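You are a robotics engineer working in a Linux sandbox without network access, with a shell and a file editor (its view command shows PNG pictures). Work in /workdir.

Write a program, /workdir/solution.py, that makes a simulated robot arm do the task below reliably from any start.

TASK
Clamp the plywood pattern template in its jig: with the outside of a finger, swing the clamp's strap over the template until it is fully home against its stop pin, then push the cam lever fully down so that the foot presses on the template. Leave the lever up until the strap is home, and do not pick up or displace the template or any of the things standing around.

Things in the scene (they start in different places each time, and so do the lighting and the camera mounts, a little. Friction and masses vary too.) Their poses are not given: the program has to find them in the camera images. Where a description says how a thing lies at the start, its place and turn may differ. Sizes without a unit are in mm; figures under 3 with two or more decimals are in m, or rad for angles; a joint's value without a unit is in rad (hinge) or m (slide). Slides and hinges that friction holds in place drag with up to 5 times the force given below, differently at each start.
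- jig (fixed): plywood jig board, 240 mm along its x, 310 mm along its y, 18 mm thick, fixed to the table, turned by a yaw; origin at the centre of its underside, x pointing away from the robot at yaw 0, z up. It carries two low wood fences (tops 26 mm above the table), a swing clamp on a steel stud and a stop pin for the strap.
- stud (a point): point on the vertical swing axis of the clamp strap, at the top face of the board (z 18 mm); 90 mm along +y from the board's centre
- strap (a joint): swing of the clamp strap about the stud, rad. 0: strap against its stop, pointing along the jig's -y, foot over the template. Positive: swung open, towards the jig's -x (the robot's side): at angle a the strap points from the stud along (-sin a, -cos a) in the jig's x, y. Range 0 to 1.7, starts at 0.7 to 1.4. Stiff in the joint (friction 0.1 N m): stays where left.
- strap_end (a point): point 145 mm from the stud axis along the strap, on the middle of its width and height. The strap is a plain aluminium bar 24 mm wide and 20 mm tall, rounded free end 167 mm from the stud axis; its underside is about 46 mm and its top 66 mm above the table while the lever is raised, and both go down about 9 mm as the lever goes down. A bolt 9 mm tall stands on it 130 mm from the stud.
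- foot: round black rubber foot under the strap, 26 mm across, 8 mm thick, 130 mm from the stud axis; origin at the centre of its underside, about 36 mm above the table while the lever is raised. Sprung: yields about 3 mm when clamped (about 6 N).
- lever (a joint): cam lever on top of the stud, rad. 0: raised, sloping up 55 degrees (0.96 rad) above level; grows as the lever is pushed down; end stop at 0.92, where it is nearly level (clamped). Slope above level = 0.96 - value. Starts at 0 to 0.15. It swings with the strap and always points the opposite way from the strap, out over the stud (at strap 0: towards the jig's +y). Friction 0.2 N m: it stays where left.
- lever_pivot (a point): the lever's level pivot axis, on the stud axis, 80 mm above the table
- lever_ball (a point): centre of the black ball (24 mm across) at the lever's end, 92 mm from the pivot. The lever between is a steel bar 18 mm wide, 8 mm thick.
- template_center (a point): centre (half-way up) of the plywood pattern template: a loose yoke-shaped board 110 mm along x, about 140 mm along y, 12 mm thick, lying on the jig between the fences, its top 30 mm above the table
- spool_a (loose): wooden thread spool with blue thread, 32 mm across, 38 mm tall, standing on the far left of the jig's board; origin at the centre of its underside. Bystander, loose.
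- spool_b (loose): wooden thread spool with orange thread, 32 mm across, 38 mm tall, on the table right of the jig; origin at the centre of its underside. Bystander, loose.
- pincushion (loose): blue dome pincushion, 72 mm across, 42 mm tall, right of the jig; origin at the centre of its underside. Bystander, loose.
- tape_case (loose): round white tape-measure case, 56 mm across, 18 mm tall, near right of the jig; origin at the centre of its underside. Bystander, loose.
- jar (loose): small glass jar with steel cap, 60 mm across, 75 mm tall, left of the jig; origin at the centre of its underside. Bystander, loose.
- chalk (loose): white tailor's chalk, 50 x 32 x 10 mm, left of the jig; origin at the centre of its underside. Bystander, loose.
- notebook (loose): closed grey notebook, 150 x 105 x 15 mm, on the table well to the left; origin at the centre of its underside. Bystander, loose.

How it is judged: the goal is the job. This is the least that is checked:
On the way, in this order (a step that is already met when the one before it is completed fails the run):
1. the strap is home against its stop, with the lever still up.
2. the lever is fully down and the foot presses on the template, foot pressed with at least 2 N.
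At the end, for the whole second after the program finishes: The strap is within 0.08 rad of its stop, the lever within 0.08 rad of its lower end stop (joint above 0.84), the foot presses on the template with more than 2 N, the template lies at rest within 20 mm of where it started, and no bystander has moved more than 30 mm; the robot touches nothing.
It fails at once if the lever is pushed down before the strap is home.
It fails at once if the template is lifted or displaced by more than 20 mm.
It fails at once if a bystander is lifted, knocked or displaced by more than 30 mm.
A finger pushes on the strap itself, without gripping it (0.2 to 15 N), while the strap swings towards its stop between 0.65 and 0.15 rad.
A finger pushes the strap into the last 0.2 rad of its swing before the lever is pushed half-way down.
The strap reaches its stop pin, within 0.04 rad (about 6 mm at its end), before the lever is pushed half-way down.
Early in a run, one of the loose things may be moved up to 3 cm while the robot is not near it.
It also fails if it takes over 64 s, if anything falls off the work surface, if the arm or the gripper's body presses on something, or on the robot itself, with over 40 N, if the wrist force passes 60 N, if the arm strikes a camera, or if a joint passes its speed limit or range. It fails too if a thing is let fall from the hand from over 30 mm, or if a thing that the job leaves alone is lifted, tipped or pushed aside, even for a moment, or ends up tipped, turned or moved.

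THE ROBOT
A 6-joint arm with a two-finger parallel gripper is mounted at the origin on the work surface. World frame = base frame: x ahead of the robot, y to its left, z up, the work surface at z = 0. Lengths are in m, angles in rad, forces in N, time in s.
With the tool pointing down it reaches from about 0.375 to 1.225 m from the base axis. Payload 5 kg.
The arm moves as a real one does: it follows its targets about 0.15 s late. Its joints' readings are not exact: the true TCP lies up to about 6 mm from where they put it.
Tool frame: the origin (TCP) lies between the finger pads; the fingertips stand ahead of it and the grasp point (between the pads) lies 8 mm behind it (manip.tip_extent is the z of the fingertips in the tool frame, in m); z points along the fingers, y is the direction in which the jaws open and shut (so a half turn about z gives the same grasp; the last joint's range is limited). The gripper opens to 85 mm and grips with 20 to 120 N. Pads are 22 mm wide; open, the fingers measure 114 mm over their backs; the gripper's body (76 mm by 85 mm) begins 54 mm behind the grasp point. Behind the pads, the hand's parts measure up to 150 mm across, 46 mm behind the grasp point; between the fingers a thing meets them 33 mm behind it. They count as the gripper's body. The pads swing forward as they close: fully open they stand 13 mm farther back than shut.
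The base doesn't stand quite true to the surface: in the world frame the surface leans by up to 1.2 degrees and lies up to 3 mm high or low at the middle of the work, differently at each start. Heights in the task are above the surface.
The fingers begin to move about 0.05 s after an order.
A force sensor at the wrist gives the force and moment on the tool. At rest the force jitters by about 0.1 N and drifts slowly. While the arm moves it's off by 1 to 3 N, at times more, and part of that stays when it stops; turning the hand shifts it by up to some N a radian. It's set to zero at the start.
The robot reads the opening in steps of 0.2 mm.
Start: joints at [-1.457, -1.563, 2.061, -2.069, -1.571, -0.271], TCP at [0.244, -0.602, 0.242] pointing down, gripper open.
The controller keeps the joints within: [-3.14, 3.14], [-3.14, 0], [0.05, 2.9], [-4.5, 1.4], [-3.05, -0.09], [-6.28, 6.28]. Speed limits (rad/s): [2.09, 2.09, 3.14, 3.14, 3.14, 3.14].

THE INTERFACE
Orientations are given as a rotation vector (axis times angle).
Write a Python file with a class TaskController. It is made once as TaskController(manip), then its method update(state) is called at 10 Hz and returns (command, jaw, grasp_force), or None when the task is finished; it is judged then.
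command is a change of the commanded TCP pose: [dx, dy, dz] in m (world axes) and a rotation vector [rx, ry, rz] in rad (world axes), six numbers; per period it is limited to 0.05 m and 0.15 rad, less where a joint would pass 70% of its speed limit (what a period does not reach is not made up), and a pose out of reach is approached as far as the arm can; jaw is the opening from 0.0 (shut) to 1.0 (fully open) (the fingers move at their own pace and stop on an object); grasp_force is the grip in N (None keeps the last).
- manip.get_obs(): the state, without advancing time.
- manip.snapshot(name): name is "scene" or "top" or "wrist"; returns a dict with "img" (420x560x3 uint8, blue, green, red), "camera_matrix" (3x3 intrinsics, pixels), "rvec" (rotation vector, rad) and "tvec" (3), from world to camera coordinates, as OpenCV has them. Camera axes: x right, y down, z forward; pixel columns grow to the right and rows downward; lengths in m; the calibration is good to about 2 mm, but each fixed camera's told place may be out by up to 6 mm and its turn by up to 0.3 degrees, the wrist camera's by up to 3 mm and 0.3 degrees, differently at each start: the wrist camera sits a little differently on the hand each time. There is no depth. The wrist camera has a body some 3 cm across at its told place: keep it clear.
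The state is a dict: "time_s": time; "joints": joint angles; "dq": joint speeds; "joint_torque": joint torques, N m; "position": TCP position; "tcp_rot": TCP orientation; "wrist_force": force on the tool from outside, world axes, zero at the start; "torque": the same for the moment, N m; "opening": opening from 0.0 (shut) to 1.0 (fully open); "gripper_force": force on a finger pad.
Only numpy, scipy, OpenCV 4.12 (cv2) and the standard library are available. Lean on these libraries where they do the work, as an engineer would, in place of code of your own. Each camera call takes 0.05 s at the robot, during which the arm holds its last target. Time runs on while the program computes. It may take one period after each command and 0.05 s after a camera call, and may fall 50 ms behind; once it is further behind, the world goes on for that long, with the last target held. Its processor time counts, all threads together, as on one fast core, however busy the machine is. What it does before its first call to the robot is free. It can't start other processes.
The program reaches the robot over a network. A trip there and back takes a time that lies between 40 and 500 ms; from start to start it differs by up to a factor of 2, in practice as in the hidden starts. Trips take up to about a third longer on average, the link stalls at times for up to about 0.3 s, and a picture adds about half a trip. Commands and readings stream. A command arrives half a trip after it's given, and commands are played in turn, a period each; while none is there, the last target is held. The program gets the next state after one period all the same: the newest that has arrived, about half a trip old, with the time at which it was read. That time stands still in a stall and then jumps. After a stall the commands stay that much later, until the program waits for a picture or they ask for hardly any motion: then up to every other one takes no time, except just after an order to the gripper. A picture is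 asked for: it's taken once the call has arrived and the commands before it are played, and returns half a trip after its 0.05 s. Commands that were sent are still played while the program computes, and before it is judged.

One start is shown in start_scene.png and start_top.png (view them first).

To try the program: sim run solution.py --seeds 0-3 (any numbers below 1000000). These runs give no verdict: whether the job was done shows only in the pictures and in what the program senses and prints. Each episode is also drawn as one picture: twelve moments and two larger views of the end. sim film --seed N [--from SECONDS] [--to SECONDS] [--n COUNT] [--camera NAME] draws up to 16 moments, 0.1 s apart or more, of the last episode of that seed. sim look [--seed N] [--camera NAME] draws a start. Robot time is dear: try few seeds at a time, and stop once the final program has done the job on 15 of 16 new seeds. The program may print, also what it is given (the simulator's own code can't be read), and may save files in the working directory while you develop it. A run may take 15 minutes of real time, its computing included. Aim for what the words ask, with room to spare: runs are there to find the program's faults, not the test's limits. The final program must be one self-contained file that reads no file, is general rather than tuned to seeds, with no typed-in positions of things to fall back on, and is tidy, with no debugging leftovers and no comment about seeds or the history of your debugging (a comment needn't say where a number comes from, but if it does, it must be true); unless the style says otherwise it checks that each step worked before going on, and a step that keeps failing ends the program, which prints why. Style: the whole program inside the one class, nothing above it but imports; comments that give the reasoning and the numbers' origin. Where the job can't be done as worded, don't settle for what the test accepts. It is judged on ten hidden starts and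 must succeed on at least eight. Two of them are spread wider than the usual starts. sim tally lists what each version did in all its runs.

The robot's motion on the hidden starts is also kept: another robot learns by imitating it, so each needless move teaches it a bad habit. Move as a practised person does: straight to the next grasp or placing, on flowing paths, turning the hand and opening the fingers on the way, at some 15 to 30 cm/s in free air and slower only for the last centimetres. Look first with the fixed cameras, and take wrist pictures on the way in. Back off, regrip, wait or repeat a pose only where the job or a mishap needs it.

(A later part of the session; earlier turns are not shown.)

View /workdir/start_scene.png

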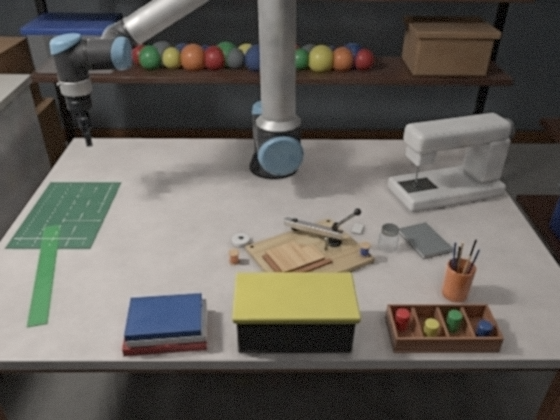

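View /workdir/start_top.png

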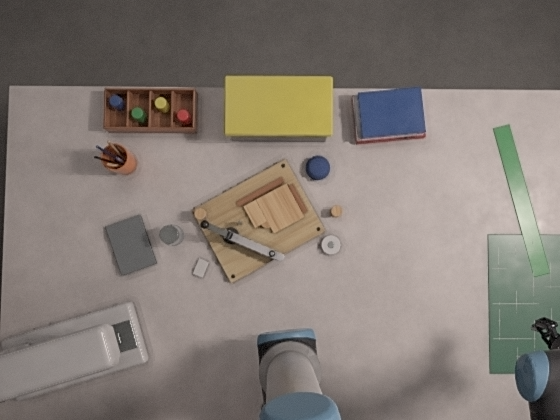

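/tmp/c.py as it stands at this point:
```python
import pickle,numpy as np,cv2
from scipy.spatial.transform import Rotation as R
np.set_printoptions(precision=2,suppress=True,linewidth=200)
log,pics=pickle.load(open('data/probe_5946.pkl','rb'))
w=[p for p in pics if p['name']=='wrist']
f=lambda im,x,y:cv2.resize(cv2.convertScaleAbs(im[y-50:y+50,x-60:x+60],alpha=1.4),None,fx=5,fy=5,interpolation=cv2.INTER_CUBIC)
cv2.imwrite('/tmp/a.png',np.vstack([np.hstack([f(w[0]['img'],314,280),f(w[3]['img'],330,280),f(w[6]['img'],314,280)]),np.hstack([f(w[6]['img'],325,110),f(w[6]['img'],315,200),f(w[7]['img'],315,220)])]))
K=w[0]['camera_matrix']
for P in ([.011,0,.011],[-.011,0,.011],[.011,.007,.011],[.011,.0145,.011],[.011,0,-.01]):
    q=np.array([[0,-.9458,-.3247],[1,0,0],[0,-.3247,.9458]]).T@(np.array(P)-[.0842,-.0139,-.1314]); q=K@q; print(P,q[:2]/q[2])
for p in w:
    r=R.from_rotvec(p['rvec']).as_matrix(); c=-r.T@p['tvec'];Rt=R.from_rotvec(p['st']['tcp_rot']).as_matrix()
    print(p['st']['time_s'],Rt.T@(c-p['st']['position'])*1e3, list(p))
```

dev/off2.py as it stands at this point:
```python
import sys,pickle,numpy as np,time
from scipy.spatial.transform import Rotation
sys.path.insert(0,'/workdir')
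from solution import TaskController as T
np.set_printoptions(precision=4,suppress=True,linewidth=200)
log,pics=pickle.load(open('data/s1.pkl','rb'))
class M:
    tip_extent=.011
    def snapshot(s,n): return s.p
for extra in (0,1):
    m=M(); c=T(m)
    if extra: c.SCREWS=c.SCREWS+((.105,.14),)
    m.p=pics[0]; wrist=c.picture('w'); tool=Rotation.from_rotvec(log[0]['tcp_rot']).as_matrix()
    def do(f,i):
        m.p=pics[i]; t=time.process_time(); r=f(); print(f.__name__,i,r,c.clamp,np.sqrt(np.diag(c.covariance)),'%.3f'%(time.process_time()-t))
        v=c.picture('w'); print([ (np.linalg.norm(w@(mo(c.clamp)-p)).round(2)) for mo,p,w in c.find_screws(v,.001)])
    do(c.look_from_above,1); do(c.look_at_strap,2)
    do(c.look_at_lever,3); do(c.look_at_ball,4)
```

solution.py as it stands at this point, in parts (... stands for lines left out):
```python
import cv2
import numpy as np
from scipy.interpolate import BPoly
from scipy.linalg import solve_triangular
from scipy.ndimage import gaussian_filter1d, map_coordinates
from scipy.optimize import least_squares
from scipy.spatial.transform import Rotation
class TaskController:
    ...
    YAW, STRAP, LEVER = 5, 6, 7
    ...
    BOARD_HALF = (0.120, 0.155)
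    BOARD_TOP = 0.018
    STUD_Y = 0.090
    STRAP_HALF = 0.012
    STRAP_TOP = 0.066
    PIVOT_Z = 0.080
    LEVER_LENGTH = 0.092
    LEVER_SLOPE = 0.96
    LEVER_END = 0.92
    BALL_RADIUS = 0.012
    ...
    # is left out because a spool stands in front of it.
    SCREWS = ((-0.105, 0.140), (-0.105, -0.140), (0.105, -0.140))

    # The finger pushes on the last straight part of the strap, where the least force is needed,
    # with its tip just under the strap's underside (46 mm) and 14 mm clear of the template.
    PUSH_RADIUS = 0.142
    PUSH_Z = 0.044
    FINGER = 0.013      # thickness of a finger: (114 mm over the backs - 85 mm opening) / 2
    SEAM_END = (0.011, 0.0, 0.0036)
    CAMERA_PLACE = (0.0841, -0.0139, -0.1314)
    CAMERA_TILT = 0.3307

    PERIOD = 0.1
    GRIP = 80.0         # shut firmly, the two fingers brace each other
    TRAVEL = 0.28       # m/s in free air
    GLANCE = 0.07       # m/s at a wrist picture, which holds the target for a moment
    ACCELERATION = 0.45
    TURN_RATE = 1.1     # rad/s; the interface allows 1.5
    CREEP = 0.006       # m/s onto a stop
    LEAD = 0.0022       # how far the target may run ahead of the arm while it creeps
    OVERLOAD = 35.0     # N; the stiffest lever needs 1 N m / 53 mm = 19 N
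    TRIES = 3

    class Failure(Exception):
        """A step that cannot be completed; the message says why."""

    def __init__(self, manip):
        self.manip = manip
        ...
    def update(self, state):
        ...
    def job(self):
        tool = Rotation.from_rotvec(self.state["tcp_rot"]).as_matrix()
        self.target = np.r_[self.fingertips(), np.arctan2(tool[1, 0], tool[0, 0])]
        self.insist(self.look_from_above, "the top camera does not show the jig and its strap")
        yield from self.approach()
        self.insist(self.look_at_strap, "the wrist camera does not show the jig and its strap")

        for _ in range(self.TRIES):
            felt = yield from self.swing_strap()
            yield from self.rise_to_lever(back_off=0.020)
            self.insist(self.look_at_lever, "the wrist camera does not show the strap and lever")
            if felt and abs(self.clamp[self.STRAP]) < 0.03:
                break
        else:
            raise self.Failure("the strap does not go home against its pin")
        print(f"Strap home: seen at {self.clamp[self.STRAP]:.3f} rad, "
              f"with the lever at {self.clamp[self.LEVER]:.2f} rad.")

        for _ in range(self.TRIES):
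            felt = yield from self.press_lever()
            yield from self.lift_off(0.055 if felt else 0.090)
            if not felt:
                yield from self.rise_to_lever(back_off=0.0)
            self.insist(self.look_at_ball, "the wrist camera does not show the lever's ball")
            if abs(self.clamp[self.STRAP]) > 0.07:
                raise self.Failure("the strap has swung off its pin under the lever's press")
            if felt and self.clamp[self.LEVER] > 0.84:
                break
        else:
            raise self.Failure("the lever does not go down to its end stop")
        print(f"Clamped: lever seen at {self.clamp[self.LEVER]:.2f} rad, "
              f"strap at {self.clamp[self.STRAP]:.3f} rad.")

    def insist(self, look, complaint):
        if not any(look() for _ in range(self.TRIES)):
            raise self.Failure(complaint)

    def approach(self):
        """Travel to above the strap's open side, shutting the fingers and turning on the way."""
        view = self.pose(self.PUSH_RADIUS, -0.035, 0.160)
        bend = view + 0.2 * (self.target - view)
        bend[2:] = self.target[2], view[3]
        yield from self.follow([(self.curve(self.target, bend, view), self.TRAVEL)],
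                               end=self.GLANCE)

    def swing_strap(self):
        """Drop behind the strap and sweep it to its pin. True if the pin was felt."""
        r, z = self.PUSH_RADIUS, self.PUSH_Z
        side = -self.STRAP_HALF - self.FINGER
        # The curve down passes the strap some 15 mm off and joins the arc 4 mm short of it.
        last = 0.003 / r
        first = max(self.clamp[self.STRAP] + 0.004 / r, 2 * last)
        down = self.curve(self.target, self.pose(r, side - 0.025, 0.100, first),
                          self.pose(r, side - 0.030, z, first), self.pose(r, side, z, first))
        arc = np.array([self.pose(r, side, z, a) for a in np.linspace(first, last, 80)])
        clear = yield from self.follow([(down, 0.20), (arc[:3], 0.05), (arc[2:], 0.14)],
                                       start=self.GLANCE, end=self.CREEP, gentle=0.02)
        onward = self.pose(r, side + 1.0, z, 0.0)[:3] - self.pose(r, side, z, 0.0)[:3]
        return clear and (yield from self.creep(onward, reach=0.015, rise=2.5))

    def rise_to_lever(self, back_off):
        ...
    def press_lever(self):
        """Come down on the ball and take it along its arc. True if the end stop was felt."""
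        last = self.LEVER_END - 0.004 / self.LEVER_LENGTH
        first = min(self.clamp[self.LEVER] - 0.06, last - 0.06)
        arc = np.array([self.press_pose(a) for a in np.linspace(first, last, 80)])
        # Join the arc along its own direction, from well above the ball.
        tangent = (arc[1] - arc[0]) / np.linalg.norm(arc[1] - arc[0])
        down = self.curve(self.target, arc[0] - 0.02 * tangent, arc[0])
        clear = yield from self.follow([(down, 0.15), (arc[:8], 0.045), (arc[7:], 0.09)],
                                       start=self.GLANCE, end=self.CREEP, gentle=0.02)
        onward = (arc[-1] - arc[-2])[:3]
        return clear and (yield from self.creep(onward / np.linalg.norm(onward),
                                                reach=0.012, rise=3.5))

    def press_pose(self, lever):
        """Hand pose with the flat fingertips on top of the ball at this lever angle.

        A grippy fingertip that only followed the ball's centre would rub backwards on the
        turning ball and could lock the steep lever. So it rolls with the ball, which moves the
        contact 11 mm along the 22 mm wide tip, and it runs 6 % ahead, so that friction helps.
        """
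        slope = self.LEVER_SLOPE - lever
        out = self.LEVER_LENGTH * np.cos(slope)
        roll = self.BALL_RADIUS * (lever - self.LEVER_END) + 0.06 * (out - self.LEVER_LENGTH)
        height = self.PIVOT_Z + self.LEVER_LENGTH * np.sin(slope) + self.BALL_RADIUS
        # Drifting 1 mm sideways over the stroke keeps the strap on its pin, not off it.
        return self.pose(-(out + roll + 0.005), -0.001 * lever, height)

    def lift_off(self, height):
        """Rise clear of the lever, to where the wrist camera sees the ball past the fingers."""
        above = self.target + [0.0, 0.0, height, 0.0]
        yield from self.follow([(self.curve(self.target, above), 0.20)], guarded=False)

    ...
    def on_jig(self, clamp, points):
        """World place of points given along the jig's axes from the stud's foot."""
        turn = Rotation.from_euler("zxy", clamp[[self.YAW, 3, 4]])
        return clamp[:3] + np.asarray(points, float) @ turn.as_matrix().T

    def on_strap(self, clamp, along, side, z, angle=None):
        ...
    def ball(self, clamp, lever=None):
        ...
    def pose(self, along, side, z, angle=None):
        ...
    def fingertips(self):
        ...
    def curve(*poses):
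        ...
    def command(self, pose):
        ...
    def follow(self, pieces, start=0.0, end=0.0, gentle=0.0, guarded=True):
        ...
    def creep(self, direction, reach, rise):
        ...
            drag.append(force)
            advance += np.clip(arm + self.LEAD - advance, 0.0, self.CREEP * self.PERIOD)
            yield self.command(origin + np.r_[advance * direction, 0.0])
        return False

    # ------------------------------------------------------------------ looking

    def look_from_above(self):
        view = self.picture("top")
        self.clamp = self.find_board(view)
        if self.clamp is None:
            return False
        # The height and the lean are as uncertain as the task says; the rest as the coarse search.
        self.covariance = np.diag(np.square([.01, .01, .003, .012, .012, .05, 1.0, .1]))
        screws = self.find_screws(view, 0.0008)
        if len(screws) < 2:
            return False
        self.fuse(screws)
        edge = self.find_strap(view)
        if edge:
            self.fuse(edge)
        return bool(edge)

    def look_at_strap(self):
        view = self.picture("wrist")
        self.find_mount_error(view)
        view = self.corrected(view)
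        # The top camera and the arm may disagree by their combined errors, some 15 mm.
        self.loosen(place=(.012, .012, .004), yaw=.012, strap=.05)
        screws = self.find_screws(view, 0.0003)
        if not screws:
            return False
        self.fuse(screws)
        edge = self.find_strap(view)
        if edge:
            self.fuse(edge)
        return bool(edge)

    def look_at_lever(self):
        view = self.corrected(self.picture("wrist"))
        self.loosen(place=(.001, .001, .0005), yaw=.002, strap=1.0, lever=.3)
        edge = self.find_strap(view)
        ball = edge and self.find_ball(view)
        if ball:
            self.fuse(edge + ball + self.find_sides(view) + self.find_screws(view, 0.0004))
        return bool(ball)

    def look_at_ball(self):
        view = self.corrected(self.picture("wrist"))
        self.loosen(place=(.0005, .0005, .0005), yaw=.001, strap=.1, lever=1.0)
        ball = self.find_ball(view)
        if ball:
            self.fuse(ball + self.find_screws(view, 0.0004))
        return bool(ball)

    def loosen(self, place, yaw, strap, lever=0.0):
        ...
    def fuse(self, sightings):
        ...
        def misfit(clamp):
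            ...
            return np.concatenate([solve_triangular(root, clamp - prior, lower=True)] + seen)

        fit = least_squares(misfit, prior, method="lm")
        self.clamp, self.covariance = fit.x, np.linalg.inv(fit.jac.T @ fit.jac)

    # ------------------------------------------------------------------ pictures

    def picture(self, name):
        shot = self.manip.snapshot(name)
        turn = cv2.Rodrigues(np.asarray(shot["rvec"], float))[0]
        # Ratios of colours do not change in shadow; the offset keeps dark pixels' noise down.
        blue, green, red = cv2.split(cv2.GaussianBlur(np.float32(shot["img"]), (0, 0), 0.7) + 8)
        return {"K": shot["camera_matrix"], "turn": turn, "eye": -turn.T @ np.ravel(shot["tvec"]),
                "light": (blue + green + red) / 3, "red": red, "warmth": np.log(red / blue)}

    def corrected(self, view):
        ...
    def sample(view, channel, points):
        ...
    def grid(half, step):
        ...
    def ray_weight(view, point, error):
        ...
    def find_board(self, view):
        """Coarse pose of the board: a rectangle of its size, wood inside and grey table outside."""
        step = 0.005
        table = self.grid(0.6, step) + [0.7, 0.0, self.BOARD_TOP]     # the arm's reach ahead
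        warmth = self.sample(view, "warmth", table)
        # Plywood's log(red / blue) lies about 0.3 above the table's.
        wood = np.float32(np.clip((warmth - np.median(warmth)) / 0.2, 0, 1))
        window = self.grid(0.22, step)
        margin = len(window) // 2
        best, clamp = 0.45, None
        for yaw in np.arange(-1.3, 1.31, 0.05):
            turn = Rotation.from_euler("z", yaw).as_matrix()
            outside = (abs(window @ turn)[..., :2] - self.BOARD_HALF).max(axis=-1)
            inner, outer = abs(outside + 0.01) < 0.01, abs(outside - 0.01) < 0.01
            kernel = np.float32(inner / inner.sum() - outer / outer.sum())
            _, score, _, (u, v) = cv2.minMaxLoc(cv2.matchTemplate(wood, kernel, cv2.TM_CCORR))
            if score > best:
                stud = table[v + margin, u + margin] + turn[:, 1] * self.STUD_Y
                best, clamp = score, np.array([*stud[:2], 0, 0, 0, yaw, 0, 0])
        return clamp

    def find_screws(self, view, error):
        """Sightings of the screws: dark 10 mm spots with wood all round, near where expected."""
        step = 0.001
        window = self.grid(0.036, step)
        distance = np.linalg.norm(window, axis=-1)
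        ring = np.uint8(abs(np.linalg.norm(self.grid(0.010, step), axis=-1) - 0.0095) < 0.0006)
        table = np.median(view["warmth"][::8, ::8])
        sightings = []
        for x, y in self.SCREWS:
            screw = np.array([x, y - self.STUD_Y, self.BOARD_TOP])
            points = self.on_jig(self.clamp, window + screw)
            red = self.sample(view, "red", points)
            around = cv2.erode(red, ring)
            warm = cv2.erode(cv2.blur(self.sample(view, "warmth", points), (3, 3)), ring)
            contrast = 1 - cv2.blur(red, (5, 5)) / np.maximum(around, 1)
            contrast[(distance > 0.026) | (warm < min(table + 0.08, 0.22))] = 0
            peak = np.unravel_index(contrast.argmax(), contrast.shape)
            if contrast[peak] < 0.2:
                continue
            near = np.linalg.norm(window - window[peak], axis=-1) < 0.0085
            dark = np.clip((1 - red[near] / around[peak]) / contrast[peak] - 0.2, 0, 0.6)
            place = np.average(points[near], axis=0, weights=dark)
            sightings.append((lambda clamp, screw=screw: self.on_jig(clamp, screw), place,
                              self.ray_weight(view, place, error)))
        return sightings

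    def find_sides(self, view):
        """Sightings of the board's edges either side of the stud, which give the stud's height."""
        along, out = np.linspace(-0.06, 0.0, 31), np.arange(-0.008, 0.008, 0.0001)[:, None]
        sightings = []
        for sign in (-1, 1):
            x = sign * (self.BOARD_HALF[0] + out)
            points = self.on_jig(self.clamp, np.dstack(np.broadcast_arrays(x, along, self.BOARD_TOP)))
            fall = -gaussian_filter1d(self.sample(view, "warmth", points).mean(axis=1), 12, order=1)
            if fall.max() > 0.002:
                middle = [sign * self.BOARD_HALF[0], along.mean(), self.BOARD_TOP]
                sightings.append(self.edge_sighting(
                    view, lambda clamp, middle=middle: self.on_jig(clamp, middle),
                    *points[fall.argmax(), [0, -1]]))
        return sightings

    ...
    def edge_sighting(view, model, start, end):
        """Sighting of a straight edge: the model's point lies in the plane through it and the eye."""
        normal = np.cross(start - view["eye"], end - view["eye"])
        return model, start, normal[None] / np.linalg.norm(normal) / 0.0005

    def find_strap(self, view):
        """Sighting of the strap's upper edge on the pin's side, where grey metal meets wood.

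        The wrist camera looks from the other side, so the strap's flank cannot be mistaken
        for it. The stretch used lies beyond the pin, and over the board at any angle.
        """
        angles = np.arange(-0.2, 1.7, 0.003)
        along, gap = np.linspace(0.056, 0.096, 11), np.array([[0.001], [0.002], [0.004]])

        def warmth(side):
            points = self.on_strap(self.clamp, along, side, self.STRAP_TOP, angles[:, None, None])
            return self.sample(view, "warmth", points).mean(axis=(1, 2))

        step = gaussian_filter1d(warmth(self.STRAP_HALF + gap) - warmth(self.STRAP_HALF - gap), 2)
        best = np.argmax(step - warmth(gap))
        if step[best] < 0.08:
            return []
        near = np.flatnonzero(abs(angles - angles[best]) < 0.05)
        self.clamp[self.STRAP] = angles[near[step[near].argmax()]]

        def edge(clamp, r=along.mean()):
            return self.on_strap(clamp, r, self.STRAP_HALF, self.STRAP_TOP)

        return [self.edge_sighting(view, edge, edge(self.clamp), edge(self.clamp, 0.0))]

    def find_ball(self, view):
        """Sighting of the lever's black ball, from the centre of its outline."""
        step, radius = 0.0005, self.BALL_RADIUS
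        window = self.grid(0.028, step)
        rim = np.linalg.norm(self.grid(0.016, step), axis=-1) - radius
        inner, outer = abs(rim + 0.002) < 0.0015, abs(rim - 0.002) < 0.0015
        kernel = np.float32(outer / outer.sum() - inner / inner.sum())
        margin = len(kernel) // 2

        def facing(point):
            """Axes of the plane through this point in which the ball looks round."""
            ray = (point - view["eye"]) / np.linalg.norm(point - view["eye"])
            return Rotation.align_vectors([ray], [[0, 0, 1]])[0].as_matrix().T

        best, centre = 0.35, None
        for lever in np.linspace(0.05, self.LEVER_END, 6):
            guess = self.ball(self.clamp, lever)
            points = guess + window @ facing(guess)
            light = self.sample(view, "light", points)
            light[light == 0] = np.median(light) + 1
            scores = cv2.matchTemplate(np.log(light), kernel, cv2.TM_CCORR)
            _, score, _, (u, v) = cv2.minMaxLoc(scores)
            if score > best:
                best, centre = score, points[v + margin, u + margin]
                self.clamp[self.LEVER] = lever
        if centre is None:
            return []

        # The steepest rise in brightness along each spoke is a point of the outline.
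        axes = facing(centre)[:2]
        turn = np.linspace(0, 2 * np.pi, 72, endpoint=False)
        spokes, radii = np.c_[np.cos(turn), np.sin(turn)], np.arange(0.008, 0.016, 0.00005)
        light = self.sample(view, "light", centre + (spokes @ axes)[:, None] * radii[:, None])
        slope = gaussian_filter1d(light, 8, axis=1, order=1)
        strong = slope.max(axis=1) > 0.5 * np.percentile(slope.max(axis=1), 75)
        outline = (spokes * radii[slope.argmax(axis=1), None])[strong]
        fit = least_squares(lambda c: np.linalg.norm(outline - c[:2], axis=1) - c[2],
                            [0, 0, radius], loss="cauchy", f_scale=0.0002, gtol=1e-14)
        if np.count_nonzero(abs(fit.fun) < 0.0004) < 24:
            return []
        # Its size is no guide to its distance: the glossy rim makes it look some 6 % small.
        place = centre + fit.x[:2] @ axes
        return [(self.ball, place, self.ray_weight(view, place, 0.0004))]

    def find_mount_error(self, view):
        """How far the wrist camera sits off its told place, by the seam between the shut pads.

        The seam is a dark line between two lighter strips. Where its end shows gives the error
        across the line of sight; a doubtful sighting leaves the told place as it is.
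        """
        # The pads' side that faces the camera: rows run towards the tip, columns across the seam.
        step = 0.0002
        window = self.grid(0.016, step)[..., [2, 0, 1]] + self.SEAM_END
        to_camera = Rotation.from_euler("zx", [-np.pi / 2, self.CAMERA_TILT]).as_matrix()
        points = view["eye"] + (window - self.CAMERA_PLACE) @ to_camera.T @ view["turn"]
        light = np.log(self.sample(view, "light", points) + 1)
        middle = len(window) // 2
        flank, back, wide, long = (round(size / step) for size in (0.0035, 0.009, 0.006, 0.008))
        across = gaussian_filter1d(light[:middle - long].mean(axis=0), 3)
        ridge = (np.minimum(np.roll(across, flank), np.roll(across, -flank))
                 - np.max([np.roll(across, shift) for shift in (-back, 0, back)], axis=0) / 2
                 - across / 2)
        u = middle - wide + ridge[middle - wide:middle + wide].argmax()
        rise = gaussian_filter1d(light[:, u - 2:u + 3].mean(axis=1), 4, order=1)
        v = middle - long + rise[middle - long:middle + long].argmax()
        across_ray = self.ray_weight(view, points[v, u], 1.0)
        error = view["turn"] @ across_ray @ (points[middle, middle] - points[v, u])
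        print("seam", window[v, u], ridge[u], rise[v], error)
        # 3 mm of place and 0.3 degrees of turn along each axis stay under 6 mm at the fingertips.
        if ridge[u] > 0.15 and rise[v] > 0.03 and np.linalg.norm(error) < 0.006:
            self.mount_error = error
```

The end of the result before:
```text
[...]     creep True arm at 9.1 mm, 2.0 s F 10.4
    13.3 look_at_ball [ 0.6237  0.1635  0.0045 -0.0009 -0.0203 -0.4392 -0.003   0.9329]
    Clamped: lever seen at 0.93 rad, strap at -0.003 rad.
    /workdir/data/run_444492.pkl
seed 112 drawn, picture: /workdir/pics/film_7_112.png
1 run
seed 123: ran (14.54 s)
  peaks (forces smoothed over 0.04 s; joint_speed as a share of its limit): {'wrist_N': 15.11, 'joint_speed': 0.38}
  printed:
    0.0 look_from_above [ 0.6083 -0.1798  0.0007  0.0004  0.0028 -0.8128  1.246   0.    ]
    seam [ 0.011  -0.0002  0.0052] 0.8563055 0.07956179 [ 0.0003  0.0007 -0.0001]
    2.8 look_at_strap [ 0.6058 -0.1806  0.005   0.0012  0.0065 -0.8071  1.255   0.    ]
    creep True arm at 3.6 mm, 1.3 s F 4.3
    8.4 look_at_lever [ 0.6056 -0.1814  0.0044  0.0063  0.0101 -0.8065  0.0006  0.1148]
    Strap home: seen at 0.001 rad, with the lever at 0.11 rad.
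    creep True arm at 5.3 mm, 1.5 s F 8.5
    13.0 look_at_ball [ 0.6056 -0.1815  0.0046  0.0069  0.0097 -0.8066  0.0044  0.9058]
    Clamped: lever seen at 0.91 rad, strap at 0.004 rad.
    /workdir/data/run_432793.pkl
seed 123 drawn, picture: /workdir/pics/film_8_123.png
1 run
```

```bash
cd /workdir; cat > /tmp/c.py <<E
import pickle,numpy as np,cv2
rows=[];z=[]
for f in ('s1','run_374938','run_8010','run_444492','run_432793'):
    log,pics=pickle.load(open(f'data/{f}.pkl','rb'))
    w=[p['img'] for p in pics if p['name']=='wrist'][-3:]
    if f!='s1': rows.append(np.hstack(w))
    z.append(cv2.resize(cv2.convertScaleAbs(w[0][235:335,260:360],alpha=1.3),None,fx=3.36,fy=3.36,interpolation=cv2.INTER_CUBIC))
    t=np.array([l['time_s'] for l in log]); F=np.array([l['wrist_force'] for l in log]); g=np.array([l['gripper_force'] for l in log])
    print(f,np.diff(t).max()); print(' '.join('%.0f%s'%(2*a,'c' if l['tag'] else '') for a,l in zip(g,log)))
cv2.imwrite('/tmp/a.png',np.vstack(rows+[np.hstack(z)]))
E
python3 /tmp/c.py
```

View /tmp/a.png

View /workdir/pics/film_7_112.png

```text
s1 0.45
0 0 0 0 0 0 0 0 0 0 0 0 0 0 0 0 0 0 0 0 0 0 0 0 0 0 0 0 0 0 0 0 0 0 0 0 0 0 0 0 0 0 0 3 3 3 3 3 3 3 3 3 3 3c 3c 3c 2c 3c 3c 3c 3c 3c 3c 3c 3c 3c 3c 3c 3c 4c 6 8 10 7 0 0 0 0 0 0 0 0 0 0 0 0 0 0 0 0 0 0 0 2 3 4 4 4 3 3 3 3 3 3c 2c 3c 2c 2c 2c 2c 2c 2c 2c 2c 2c 2c 2c 2c 2c 2c 2c 2c 2c 2c 2c 5c 7 12 15 6 0 0 0 0
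run_374938 0.35829999999999984
0 0 0 0 0 0 0 0 0 0 0 0 0 0 0 0 0 0 0 0 0 0 0 0 0 0 0 0 0 0 0 0 0 0 0 0 0 0 0 0 4 4 4 4 4 4 4 4 4 4 4 4 4 4 4 4 4c 4c 4c 4c 4c 4c 4c 4c 4c 4c 4c 4c 4c 4c 4c 4c 4c 4c 5c 6c 6c 7 9 11 9 1 0 0 0 0 0 0 0 0 0 0 0 0 0 0 0 0 0 1 1 1 1 1 1 1 2 2 2 2 2 2c 2c 2c 2c 2c 2c 2c 2c 2c 2c 2c 2c 2c 6 10 13 3 0 0 0 0
run_8010 0.38329999999999975
0 0 0 0 0 0 0 0 0 0 0 0 0 0 0 0 0 0 0 0 0 0 0 0 0 0 0 0 0 0 0 0 0 0 0 0 0 0 0 0 0 3 4 4 3 3 3 3 3 3 3 3 3 3c 3c 3c 3c 3c 3c 3c 3c 3c 3c 3c 5 8 8 1 0 0 0 0 0 0 0 0 0 0 0 0 0 0 0 0 0 0 0 1 1 1 1 1 1 2 2 2 2 2 2c 2c 2c 2c 2c 2c 2c 2c 2c 2c 2c 2c 2c 8 12 12 0 0 0 0 0
run_444492 0.3415999999999997
0 0 0 0 0 0 0 0 0 0 0 0 0 0 0 0 0 0 0 0 0 0 0 0 0 0 0 0 0 0 0 0 0 0 0 0 0 0 0 0 0 0 0 0 0 0 0 2 2 2 2 2 2 2 2 2 2 2c 2c 2c 2c 2c 2c 2c 2c 2c 2c 3c 5 7 9 7 0 0 0 0 0 0 0 0 0 0 0 0 0 0 0 0 0 0 0 2 2 3 3 3 3 3 3 3 3 3c 3c 3c 3c 3c 3c 3c 3c 3c 3c 3c 3c 2c 2c 2c 2c 2c 2c 2c 6c 10 14 11 0 0 0 0 0
run_432793 0.46669999999999945
0 0 0 0 0 0 0 0 0 0 0 0 0 0 0 0 0 0 0 0 0 0 0 0 0 0 0 0 0 0 0 0 0 0 0 0 0 0 2 2 2 2 2 2 2 2 2 2 2 2 2 2 2 2 2c 2c 2c 2c 2c 2c 2c 2c 2c 2c 2c 2c 3c 5 7 8 8 3 0 0 0 0 0 0 0 0 0 0 0 0 0 0 0 0 0 0 1 1 1 1 1 1 2 2 2 2 2c 2c 2c 2c 2c 2c 2c 2c 2c 2c 2c 2c 2c 2c 5c 8 12 15 5 0 0 0 0
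```

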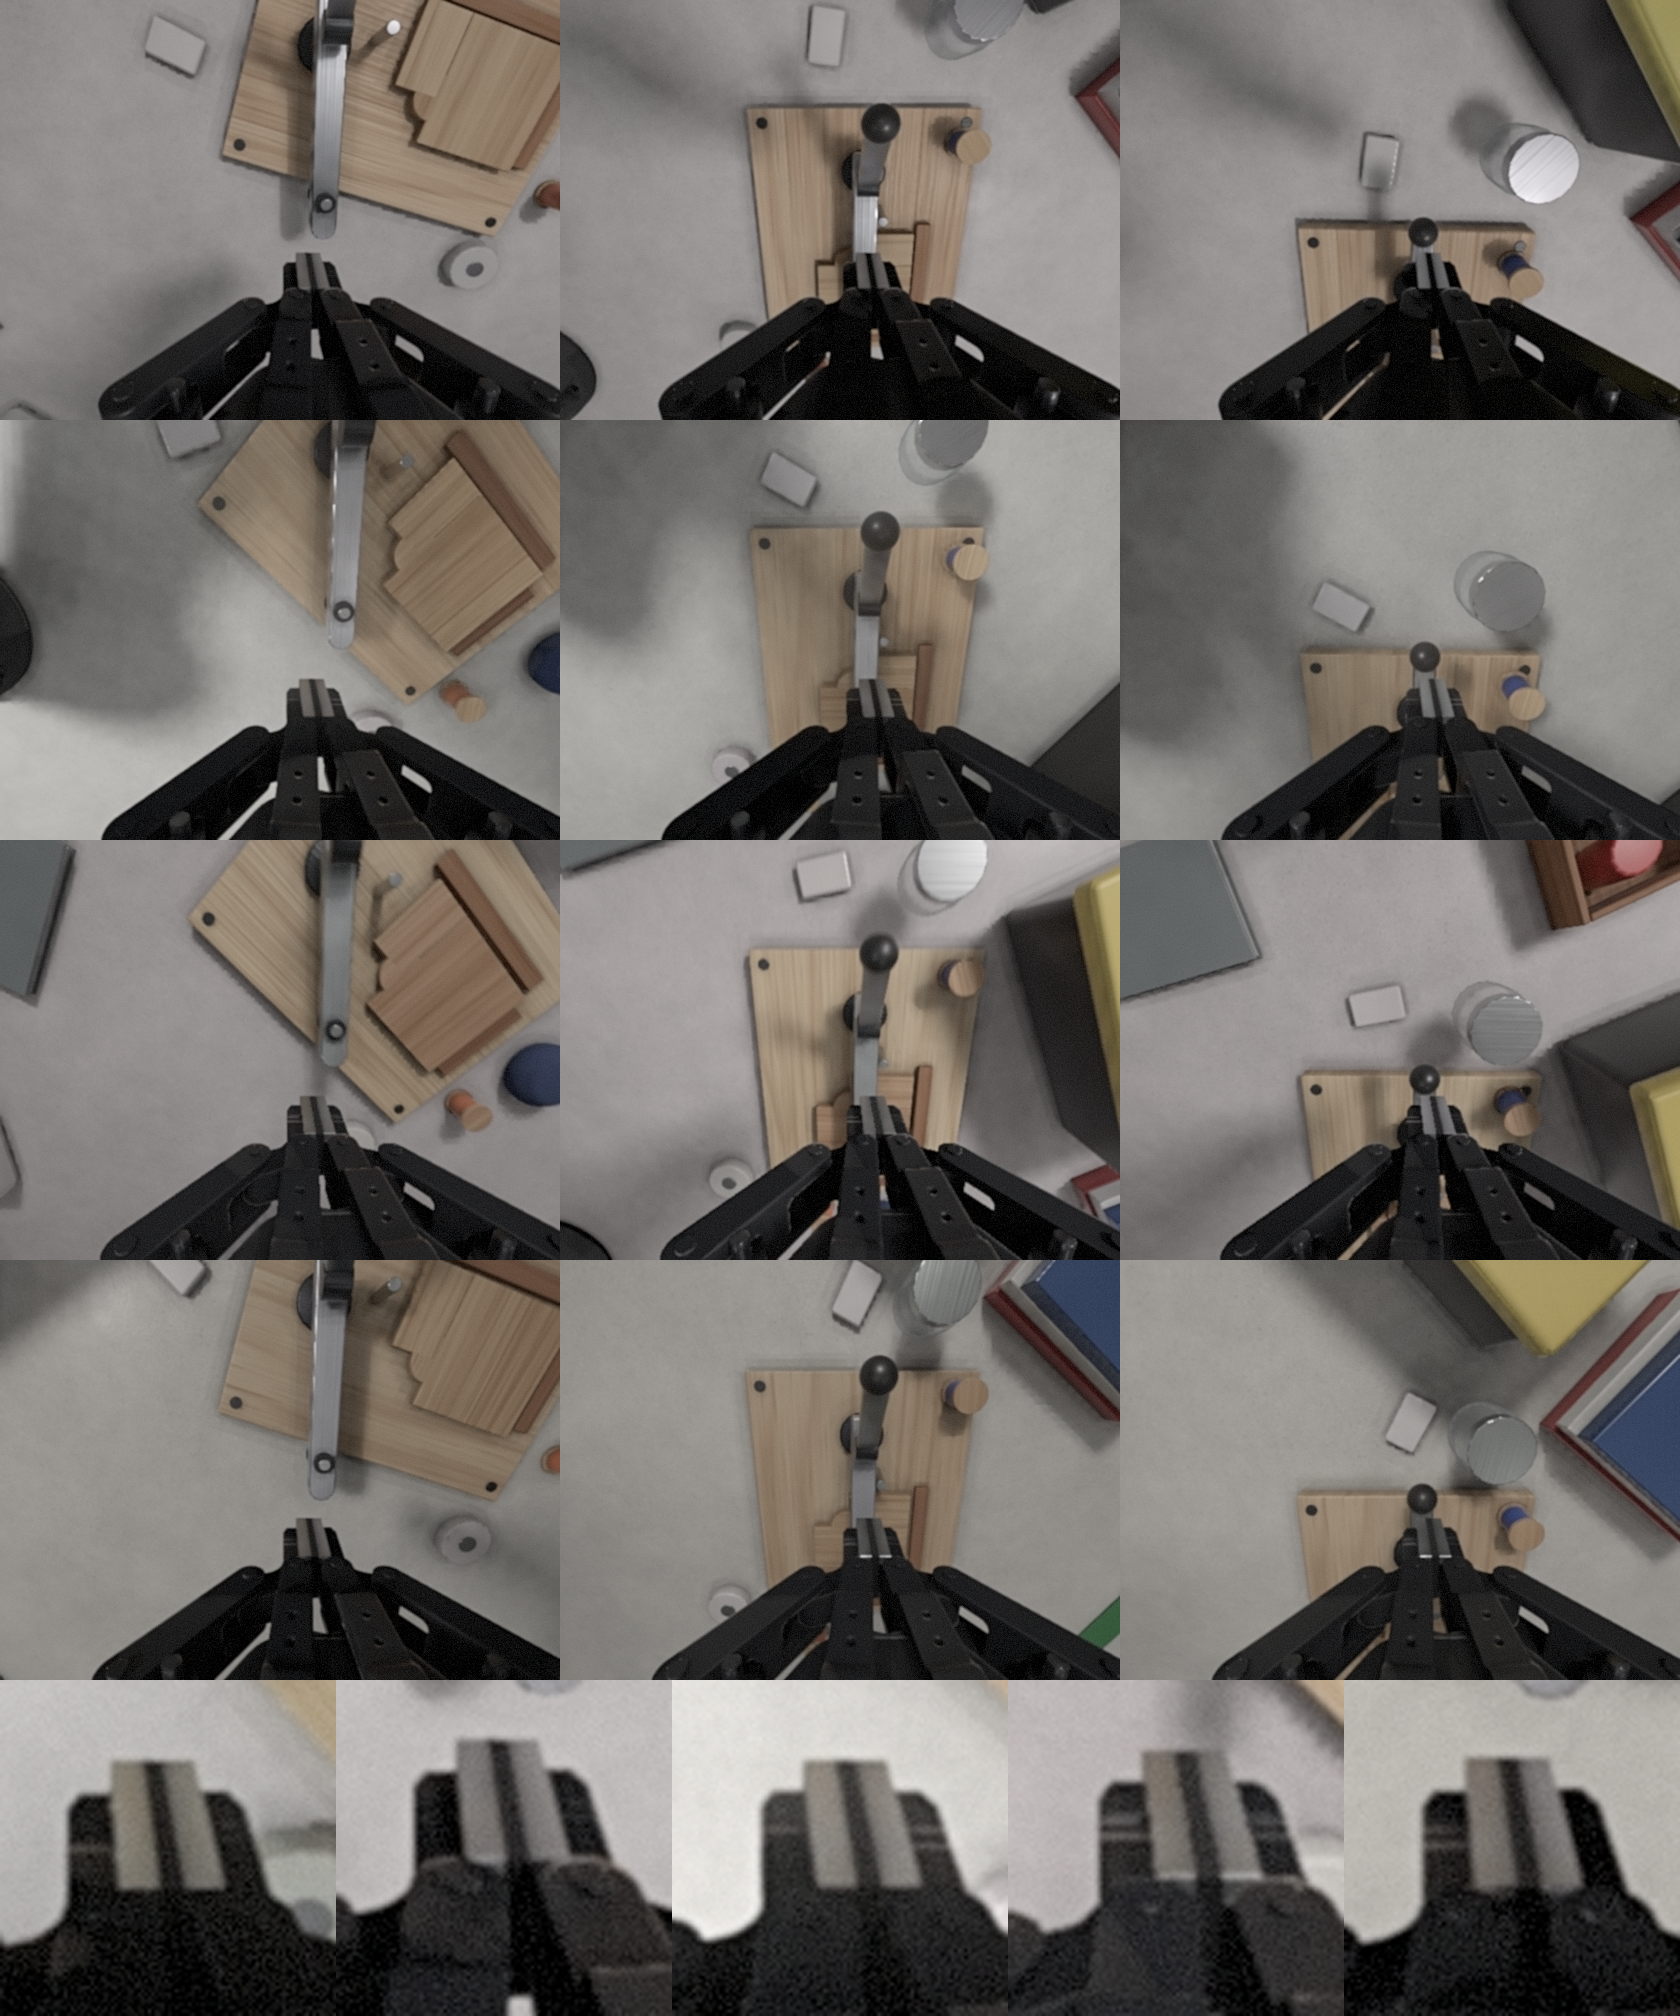

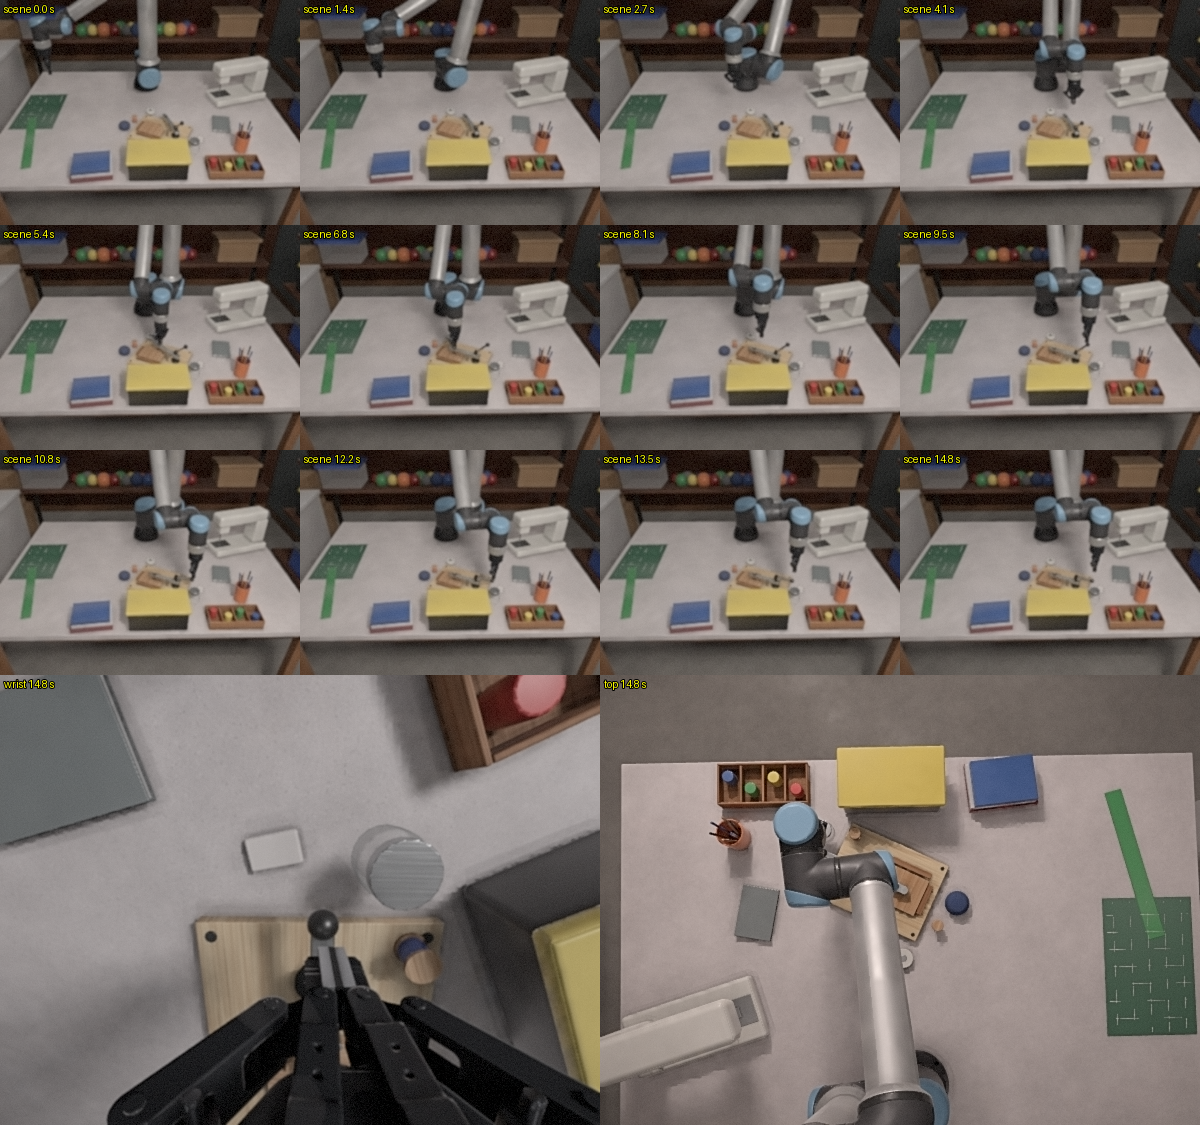

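```bash
cd /workdir; python3 - <<'E'
s=open('solution.py').read()
def rep(a,b):
    global s
    assert s.count(a)==1,a
    s=s.replace(a,b)
rep('''    FINGER = 0.013      # thickness of a finger: (114 mm over the backs - 85 mm opening) / 2
    SEAM_END = (0.011, 0.0, 0.0036)
    CAMERA_PLACE = (0.0841, -0.0139, -0.1314)
    CAMERA_TILT = 0.3307
''','''    FINGER = 0.013      # from the shut pads' seam to a finger's back, measured by touch

    # In the tool frame: the wrist camera's told place and tilt, from its calibration, and where
    # the pads' seam is seen to end on average.
    CAMERA_PLACE = (0.0841, -0.0139, -0.1314)
    CAMERA_TILT = 0.3307
    SEAM_END = (0.011, 0.0, 0.0065)
''')
rep('''    ACCELERATION = 0.45
''','''    ACCELERATION = 0.45     # m/s^2: up to travel speed in 0.6 s
''')
rep('''    CREEP = 0.006       # m/s onto a stop
    LEAD = 0.0022       # how far the target may run ahead of the arm while it creeps
    OVERLOAD = 35.0     # N; the stiffest lever needs 1 N m / 53 mm = 19 N
''','''    # The stops measure 4 to 7 N per mm and the force is seen some 0.4 s late. Creeping onto them
    # with the target at most LEAD ahead of the arm keeps the peak near 15 N.
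    CREEP = 0.006
    LEAD = 0.0022
    OVERLOAD = 35.0     # N, means blocked; the stiffest lever needs 1 N m / 53 mm = 19 N
''')
rep("if felt and abs(self.clamp[self.STRAP]) < 0.03:","# The pin must be felt and the strap seen there, inside the task's 0.04 rad.\n            if felt and self.clamp[self.STRAP] < 0.03:")
rep("if abs(self.clamp[self.STRAP]) > 0.07:","if self.clamp[self.STRAP] > 0.07:")
rep("            if felt and self.clamp[self.LEVER] > 0.84:","            # The task's limit; the stop that was felt is the finer evidence.\n            if felt and self.clamp[self.LEVER] > 0.84:")
rep('''            yield from self.lift_off(0.055 if felt else 0.090)
            if not felt:
                yield from self.rise_to_lever(back_off=0.0)
''','''            if felt:
                # From this height the wrist camera sees the ball just past the fingertips.
                yield from self.lift_off(0.055)
            else:
                # The finger may have slid off a lever that is still up: clear it and look again.
                yield from self.lift_off(max(0.180 - self.target[2], 0.010))
                yield from self.rise_to_lever(back_off=0.0)
''')
rep('''        """Rise clear of the lever, to where the wrist camera sees the ball past the fingers."""
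''','''        """Rise straight up, which draws the lever neither way."""
''')
rep('''    def insist(self, look, complaint):
''','''    def insist(self, look, complaint):
        """Take further pictures if one shows nothing, and give up if none does."""
''')
rep('''        view = self.pose(self.PUSH_RADIUS, -0.035, 0.160)
''','''        # From here the wrist camera sees the whole strap and both near screws.
        view = self.pose(self.PUSH_RADIUS, -0.035, 0.160)
''')
rep('''        # The curve down passes the strap some 15 mm off and joins the arc 4 mm short of it.
''','''        # The curve down passes the strap's top edge some 18 mm off and joins the arc 4 mm short
        # of the strap. The arc ends 3 mm short of home, more than the pictures' error.
''')
rep('''        last = self.LEVER_END - 0.004 / self.LEVER_LENGTH
''','''        # The arc starts 3 mm over the ball and ends 4 mm short of the stop, as heights are
        # known less well than places.
        last = self.LEVER_END - 0.004 / self.LEVER_LENGTH
''')
rep('''        # Drifting 1 mm sideways over the stroke keeps the strap on its pin, not off it.
''','''        # Ending 5 mm past the ball's top keeps the rolling contact within the tip. Drifting 1 mm
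        # sideways over the stroke holds the strap to its pin.
''')
rep('''        print("seam", window[v, u], ridge[u], rise[v], error)
''','')
rep('''        The seam is a dark line between two lighter strips. Where its end shows gives the error
        across the line of sight; a doubtful sighting leaves the told place as it is.
''','''        The seam is a dark line between two lighter strips (3.5 mm to either side), which lie
        between the fingers' dark backs (9 mm). Where its end shows gives the error across the
        line of sight; a doubtful sighting leaves the told place as it is.
''')
rep('''        ridge = (np.minimum(np.roll(across, flank), np.roll(across, -flank))
                 - np.max([np.roll(across, shift) for shift in (-back, 0, back)], axis=0) / 2
                 - across / 2)
''','''        strips = np.minimum(np.roll(across, flank), np.roll(across, -flank))
        darks = np.max([np.roll(across, shift) for shift in (-back, 0, back)], axis=0)
        ridge = strips - (across + darks) / 2
''')
rep('''        # 3 mm of place and 0.3 degrees of turn along each axis stay under 6 mm at the fingertips.
''','''        # The task's 3 mm and 0.3 degrees, along both axes, stay under 6 mm at the fingertips.
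''')
rep("the glossy rim makes it look some 6 % small","the glossy rim makes it look too small")
rep('''            points = self.on_jig(self.clamp, np.dstack(np.broadcast_arrays(x, along, self.BOARD_TOP)))
            fall = -gaussian_filter1d(self.sample(view, "warmth", points).mean(axis=1), 12, order=1)
''','''            strip = np.dstack(np.broadcast_arrays(x, along, self.BOARD_TOP))
            points = self.on_jig(self.clamp, strip)
            warmth = self.sample(view, "warmth", points).mean(axis=1)
            fall = -gaussian_filter1d(warmth, 12, order=1)
''')
rep("if fall.max() > 0.002:","if fall.max() > 0.0015:     # about half of what a clear edge gives")
rep("Sighting of a straight edge: the model's point lies in the plane through it and the eye.","Sighting of an edge: the model's point lies in the plane through it and the eye.")
rep('''    def look_from_above(self):
''','''    def look_from_above(self):
        """First estimate of the jig and the strap, good enough to travel by."""
''')
rep('''    def look_at_strap(self):
''','''    def look_at_strap(self):
        """Place the jig and the strap relative to the hand itself."""
''')
rep('''    def look_at_lever(self):
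''','''    def look_at_lever(self):
        """Measure the swung strap, the raised lever and the stud's height."""
''')
rep('''    def look_at_ball(self):
''','''    def look_at_ball(self):
        """Read the lever's and the strap's angles from where the ball has ended up."""
''')
rep('''    def picture(self, name):
''','''    def picture(self, name):
        """Camera pose and picture channels; "warmth" tells wood from metal and the table."""
''')
rep("# Ratios of colours do not change in shadow;","# Ratios of colours change little in shadow;")
rep('''        best, centre = 0.35, None
''','''        best, centre = 0.25, None       # log of how much brighter it is around than within
''')
rep('''            contrast[(distance > 0.026)''','''            # Search within the prediction's worst error, and only where the ring lies on wood.
            contrast[(distance > 0.026)''')
rep('''        best = np.argmax(step - warmth(gap))
''','''        best = np.argmax(step - warmth(gap))     # an edge with grey behind it
''')
open('solution.py','w').write(s)
E
cat > dev/stress.py <<'E'
import sys,pickle,numpy as np,glob,cv2
src=open('/workdir/solution.py').read()
src=src.replace("        if centre is None:","        L.append('ball %.2f'%best)\n        if centre is None:").replace("            if contrast[peak] < 0.2:","            L.append('s%.2f'%contrast[peak])\n            if contrast[peak] < 0.2:").replace("        if step[best] < 0.08:","        L.append('edge %.2f'%step[best])\n        if step[best] < 0.08:").replace("        if np.count_nonzero","        L.append('n%d'%np.count_nonzero(abs(fit.fun) < 0.0004))\n        if np.count_nonzero").replace("        return clamp\n","        L.append('board %.2f'%best)\n        return clamp\n").replace("            if fall.max()","            L.append('side %.4f'%fall.max())\n            if fall.max()")
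L=[]; exec(src)
np.set_printoptions(precision=4,suppress=True,linewidth=200)
class M:
    tip_extent=.011
    def snapshot(s,n): return s.p
rng=np.random.default_rng(0)
for f in ['data/s1.pkl']+sorted(glob.glob('data/run_*.pkl')):
  log,pics=pickle.load(open(f,'rb')); pics=pics[-4:]; print(f)
  for gain in ([1,1,1],[.55,.55,.55],[1.5,1.5,1.5],[1.12,1,.88],[.85,1,1.12]):
    m=M(); c=TaskController(m); L.clear(); ok=[]
    for p,look in zip(pics,(c.look_from_above,c.look_at_strap,c.look_at_lever,c.look_at_ball)):
        m.p=dict(p,img=np.clip(p['img']*np.array(gain)+rng.normal(0,2,p['img'].shape),0,255).astype(np.uint8)); ok.append(int(look())); L.append('|')
        if len(ok)==3: mid=c.clamp.copy()
    print('  ',ok,mid[[0,1,2,5,6,7]],c.clamp[6:],' '.join(L) if gain[0] in(1,.55) else '')
a=c.clamp[6]=1.0; c.target=c.pose(.142,-.035,.16); first=1+.004/.142;r=.142;side=-.025
d=c.curve(c.target,c.pose(r,side-.025,.1,first),c.pose(r,side-.03,.044,first),c.pose(r,side,.044,first))
o=c.on_strap(c.clamp,0,0,0); q=(d[:,:3]-o)@(c.on_strap(c.clamp,0,1,0)-o); z=(d[:,:3]-o)@(c.on_strap(c.clamp,0,0,1)-o)
print([(zz,np.interp(-zz,-z,-q)-.025) for zz in (.075,.066,.055)])
E
python3 dev/stress.py; awk 'length>100' solution.py
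```

```text
data/s1.pkl
   [1, 1, 1, 1] [ 0.6023  0.0954  0.0037 -0.1695 -0.0024  0.0832] [0.0022 0.9306] board 0.76 s0.50 s0.41 s0.48 edge 0.15 | s0.41 s0.51 s0.00 edge 0.19 | edge 0.12 ball 0.65 n56 side 0.0030 side 0.0031 s0.38 s0.00 s0.00 | ball 0.62 n62 s0.61 s0.00 s0.00 |
   [1, 1, 1, 1] [ 0.6023  0.0952  0.0031 -0.1688 -0.0055  0.0789] [0.0015 0.925 ] board 0.76 s0.48 s0.40 s0.46 edge 0.14 | s0.39 s0.50 s0.00 edge 0.17 | edge 0.12 ball 0.61 n56 side 0.0028 side 0.0028 s0.36 s0.00 s0.00 | ball 0.58 n63 s0.58 s0.00 s0.00 |
   [1, 1, 1, 1] [ 0.6023  0.0954  0.0037 -0.1696 -0.0048  0.084 ] [0.0014 0.9306] 
<string>:436: RuntimeWarning: invalid value encountered in divide
Traceback (most recent call last):
  File "/workdir/dev/stress.py", line 15, in <module>
    m.p=dict(p,img=np.clip(p['img']*np.array(gain)+rng.normal(0,2,p['img'].shape),0,255).astype(np.uint8)); ok.append(int(look())); L.append('|')
                                                                                                                          ~~~~^^
  File "<string>", line 317, in look_at_strap
  File "<string>", line 355, in fuse
ValueError: Residuals are not finite in the initial point.
```

```bash
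cd /workdir; sed -i 's|contrast = 1 - cv2.blur(red, (5, 5)) / np.maximum(around, 1)|contrast = (around - cv2.blur(red, (5, 5))) / np.maximum(around, 1)|; s|if step\[best\] < 0.08:|if step[best] < 0.05:|' solution.py; sed -i 's/0\.08:/0.05:/g' dev/stress.py; python3 dev/stress.py
```

```text
data/s1.pkl
   [1, 1, 1, 1] [ 0.6023  0.0954  0.0037 -0.1695 -0.0024  0.0832] [0.0022 0.9306] board 0.76 s0.50 s0.41 s0.48 edge 0.15 | s0.41 s0.51 s0.00 edge 0.19 | edge 0.12 ball 0.65 n56 side 0.0030 side 0.0031 s0.38 s0.00 s0.00 | ball 0.62 n62 s0.61 s0.00 s0.00 |
   [1, 1, 1, 1] [ 0.6023  0.0952  0.0031 -0.1688 -0.0055  0.0789] [0.0015 0.925 ] board 0.76 s0.48 s0.40 s0.46 edge 0.14 | s0.39 s0.50 s0.00 edge 0.17 | edge 0.12 ball 0.61 n56 side 0.0028 side 0.0028 s0.36 s0.00 s0.00 | ball 0.58 n63 s0.58 s0.00 s0.00 |
   [1, 1, 1, 1] [ 0.6023  0.0954  0.0037 -0.1696 -0.0048  0.084 ] [0.0014 0.9306] 
   [1, 1, 1, 1] [ 0.6024  0.0953  0.004  -0.1696 -0.0038  0.0856] [0.0016 0.9335] 
   [1, 1, 1, 1] [ 0.6021  0.0953  0.0032 -0.1697 -0.004   0.0806] [0.0019 0.9267] 
data/run_374938.pkl
   [1, 1, 1, 1] [ 0.5667 -0.0888 -0.001  -0.7043 -0.0202  0.037 ] [-0.006   0.9102] board 0.73 s0.39 s0.43 s0.22 edge 0.13 | s0.61 s0.71 s0.00 edge 0.20 | edge 0.13 ball 0.85 n63 side 0.0037 side 0.0036 s0.68 s0.00 s0.00 | ball 0.78 n59 s0.67 s0.00 s0.00 |
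   [1, 1, 1, 1] [ 0.5667 -0.0888 -0.0012 -0.7042 -0.0226  0.0364] [-0.0066  0.9088] board 0.72 s0.39 s0.41 s0.21 edge 0.11 | s0.59 s0.68 s0.00 edge 0.20 | edge 0.12 ball 0.79 n64 side 0.0036 side 0.0036 s0.65 s0.00 s0.00 | ball 0.72 n59 s0.64 s0.00 s0.00 |
   [1, 1, 1, 1] [ 0.5667 -0.0888 -0.001  -0.7043 -0.016   0.0367] [-0.0043  0.9109] 
   [1, 1, 1, 1] [ 0.5667 -0.0888 -0.0007 -0.7047 -0.0204  0.0398] [-0.0062  0.913 ] 
   [1, 1, 1, 1] [ 0.5667 -0.0888 -0.001  -0.704  -0.0133  0.035 ] [-0.0032  0.9105] 
data/run_432793.pkl
   [1, 1, 1, 1] [ 0.6062 -0.1805  0.0035 -0.8063  0.0039  0.1129] [0.0058 0.9037] board 0.75 s0.44 s0.47 s0.51 edge 0.17 | s0.54 s0.73 s0.00 edge 0.23 | edge 0.13 ball 0.90 n53 side 0.0035 side 0.0034 s0.56 s0.00 s0.00 | ball 0.81 n62 s0.65 s0.00 s0.00 |
   [1, 1, 1, 1] [ 0.6064 -0.1806  0.0037 -0.8062 -0.0063  0.1158] [0.002  0.9035] board 0.75 s0.43 s0.47 s0.48 edge 0.14 | s0.51 s0.68 s0.00 edge 0.21 | edge 0.12 ball 0.83 n53 side 0.0032 side 0.0035 s0.53 s0.00 s0.00 | ball 0.75 n60 s0.62 s0.00 s0.00 |
   [1, 1, 1, 1] [ 0.6063 -0.1805  0.0039 -0.8064  0.0041  0.1143] [0.0058 0.9057] 
   [1, 1, 1, 1] [ 0.6063 -0.1805  0.0037 -0.8063  0.0044  0.1126] [0.006 0.904] 
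   [1, 1, 1, 1] [ 0.6062 -0.1805  0.0034 -0.806   0.004   0.1112] [0.0061 0.9019] 
data/run_444492.pkl
   [1, 1, 1, 1] [ 0.6242  0.1652  0.0036 -0.4385  0.0023  0.1253] [-0.0023  0.9333] board 0.67 s0.49 s0.49 s0.51 edge 0.12 | s0.65 s0.70 s0.00 edge 0.19 | edge 0.12 ball 0.76 n36 side 0.0034 side 0.0028 s0.59 s0.00 s0.00 | ball 0.66 n52 s0.65 s0.00 s0.00 |
   [1, 1, 1, 1] [ 0.6242  0.1652  0.0038 -0.4384  0.0068  0.1249] [-0.0008  0.9337] board 0.67 s0.46 s0.47 s0.49 edge 0.11 | s0.62 s0.67 s0.00 edge 0.18 | edge 0.11 ball 0.71 n34 side 0.0031 side 0.0025 s0.56 s0.00 s0.00 | ball 0.61 n50 s0.62 s0.00 s0.00 |
   [1, 1, 1, 1] [ 0.6242  0.1652  0.0036 -0.4384  0.0044  0.1245] [-0.0015  0.9333] 
   [1, 1, 1, 1] [ 0.6241  0.1652  0.0036 -0.4386  0.0059  0.1237] [-0.001   0.9332] 
   [1, 1, 1, 1] [ 0.6241  0.1652  0.0033 -0.4385 -0.0026  0.1245] [-0.0041  0.931 ] 
data/run_8010.pkl
   [1, 1, 1, 1] [ 0.4582  0.063  -0.0001  0.5791 -0.005   0.0967] [0.0027 0.9145] board 0.70 s0.48 s0.46 s0.45 edge 0.14 | s0.45 s0.55 s0.00 edge 0.18 | edge 0.11 ball 0.65 n57 side 0.0028 side 0.0032 s0.49 s0.00 s0.00 | ball 0.62 n70 s0.57 s0.00 s0.00 |
   [1, 1, 1, 1] [ 0.4582  0.0628 -0.0002  0.579  -0.0008  0.0948] [0.0042 0.9122] board 0.71 s0.44 s0.43 s0.43 edge 0.13 | s0.42 s0.52 s0.00 edge 0.16 | edge 0.10 ball 0.60 n57 side 0.0027 side 0.0031 s0.47 s0.00 s0.00 | ball 0.58 n70 s0.54 s0.00 s0.00 |
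   [1, 1, 1, 1] [ 0.4582  0.063   0.0004  0.5786 -0.003   0.1   ] [0.0032 0.9197] 
   [1, 1, 1, 1] [ 0.4583  0.0629  0.0001  0.5788 -0.0045  0.0985] [0.0028 0.9174] 
   [1, 1, 1, 1] [ 0.4582  0.063  -0.0003  0.5793 -0.003   0.0943] [0.0034 0.9132] 
[(0.075, np.float64(0.025232558779133808)), (0.066, np.float64(0.02427444806572763)), (0.055, np.float64(0.02093166917421945))]
```

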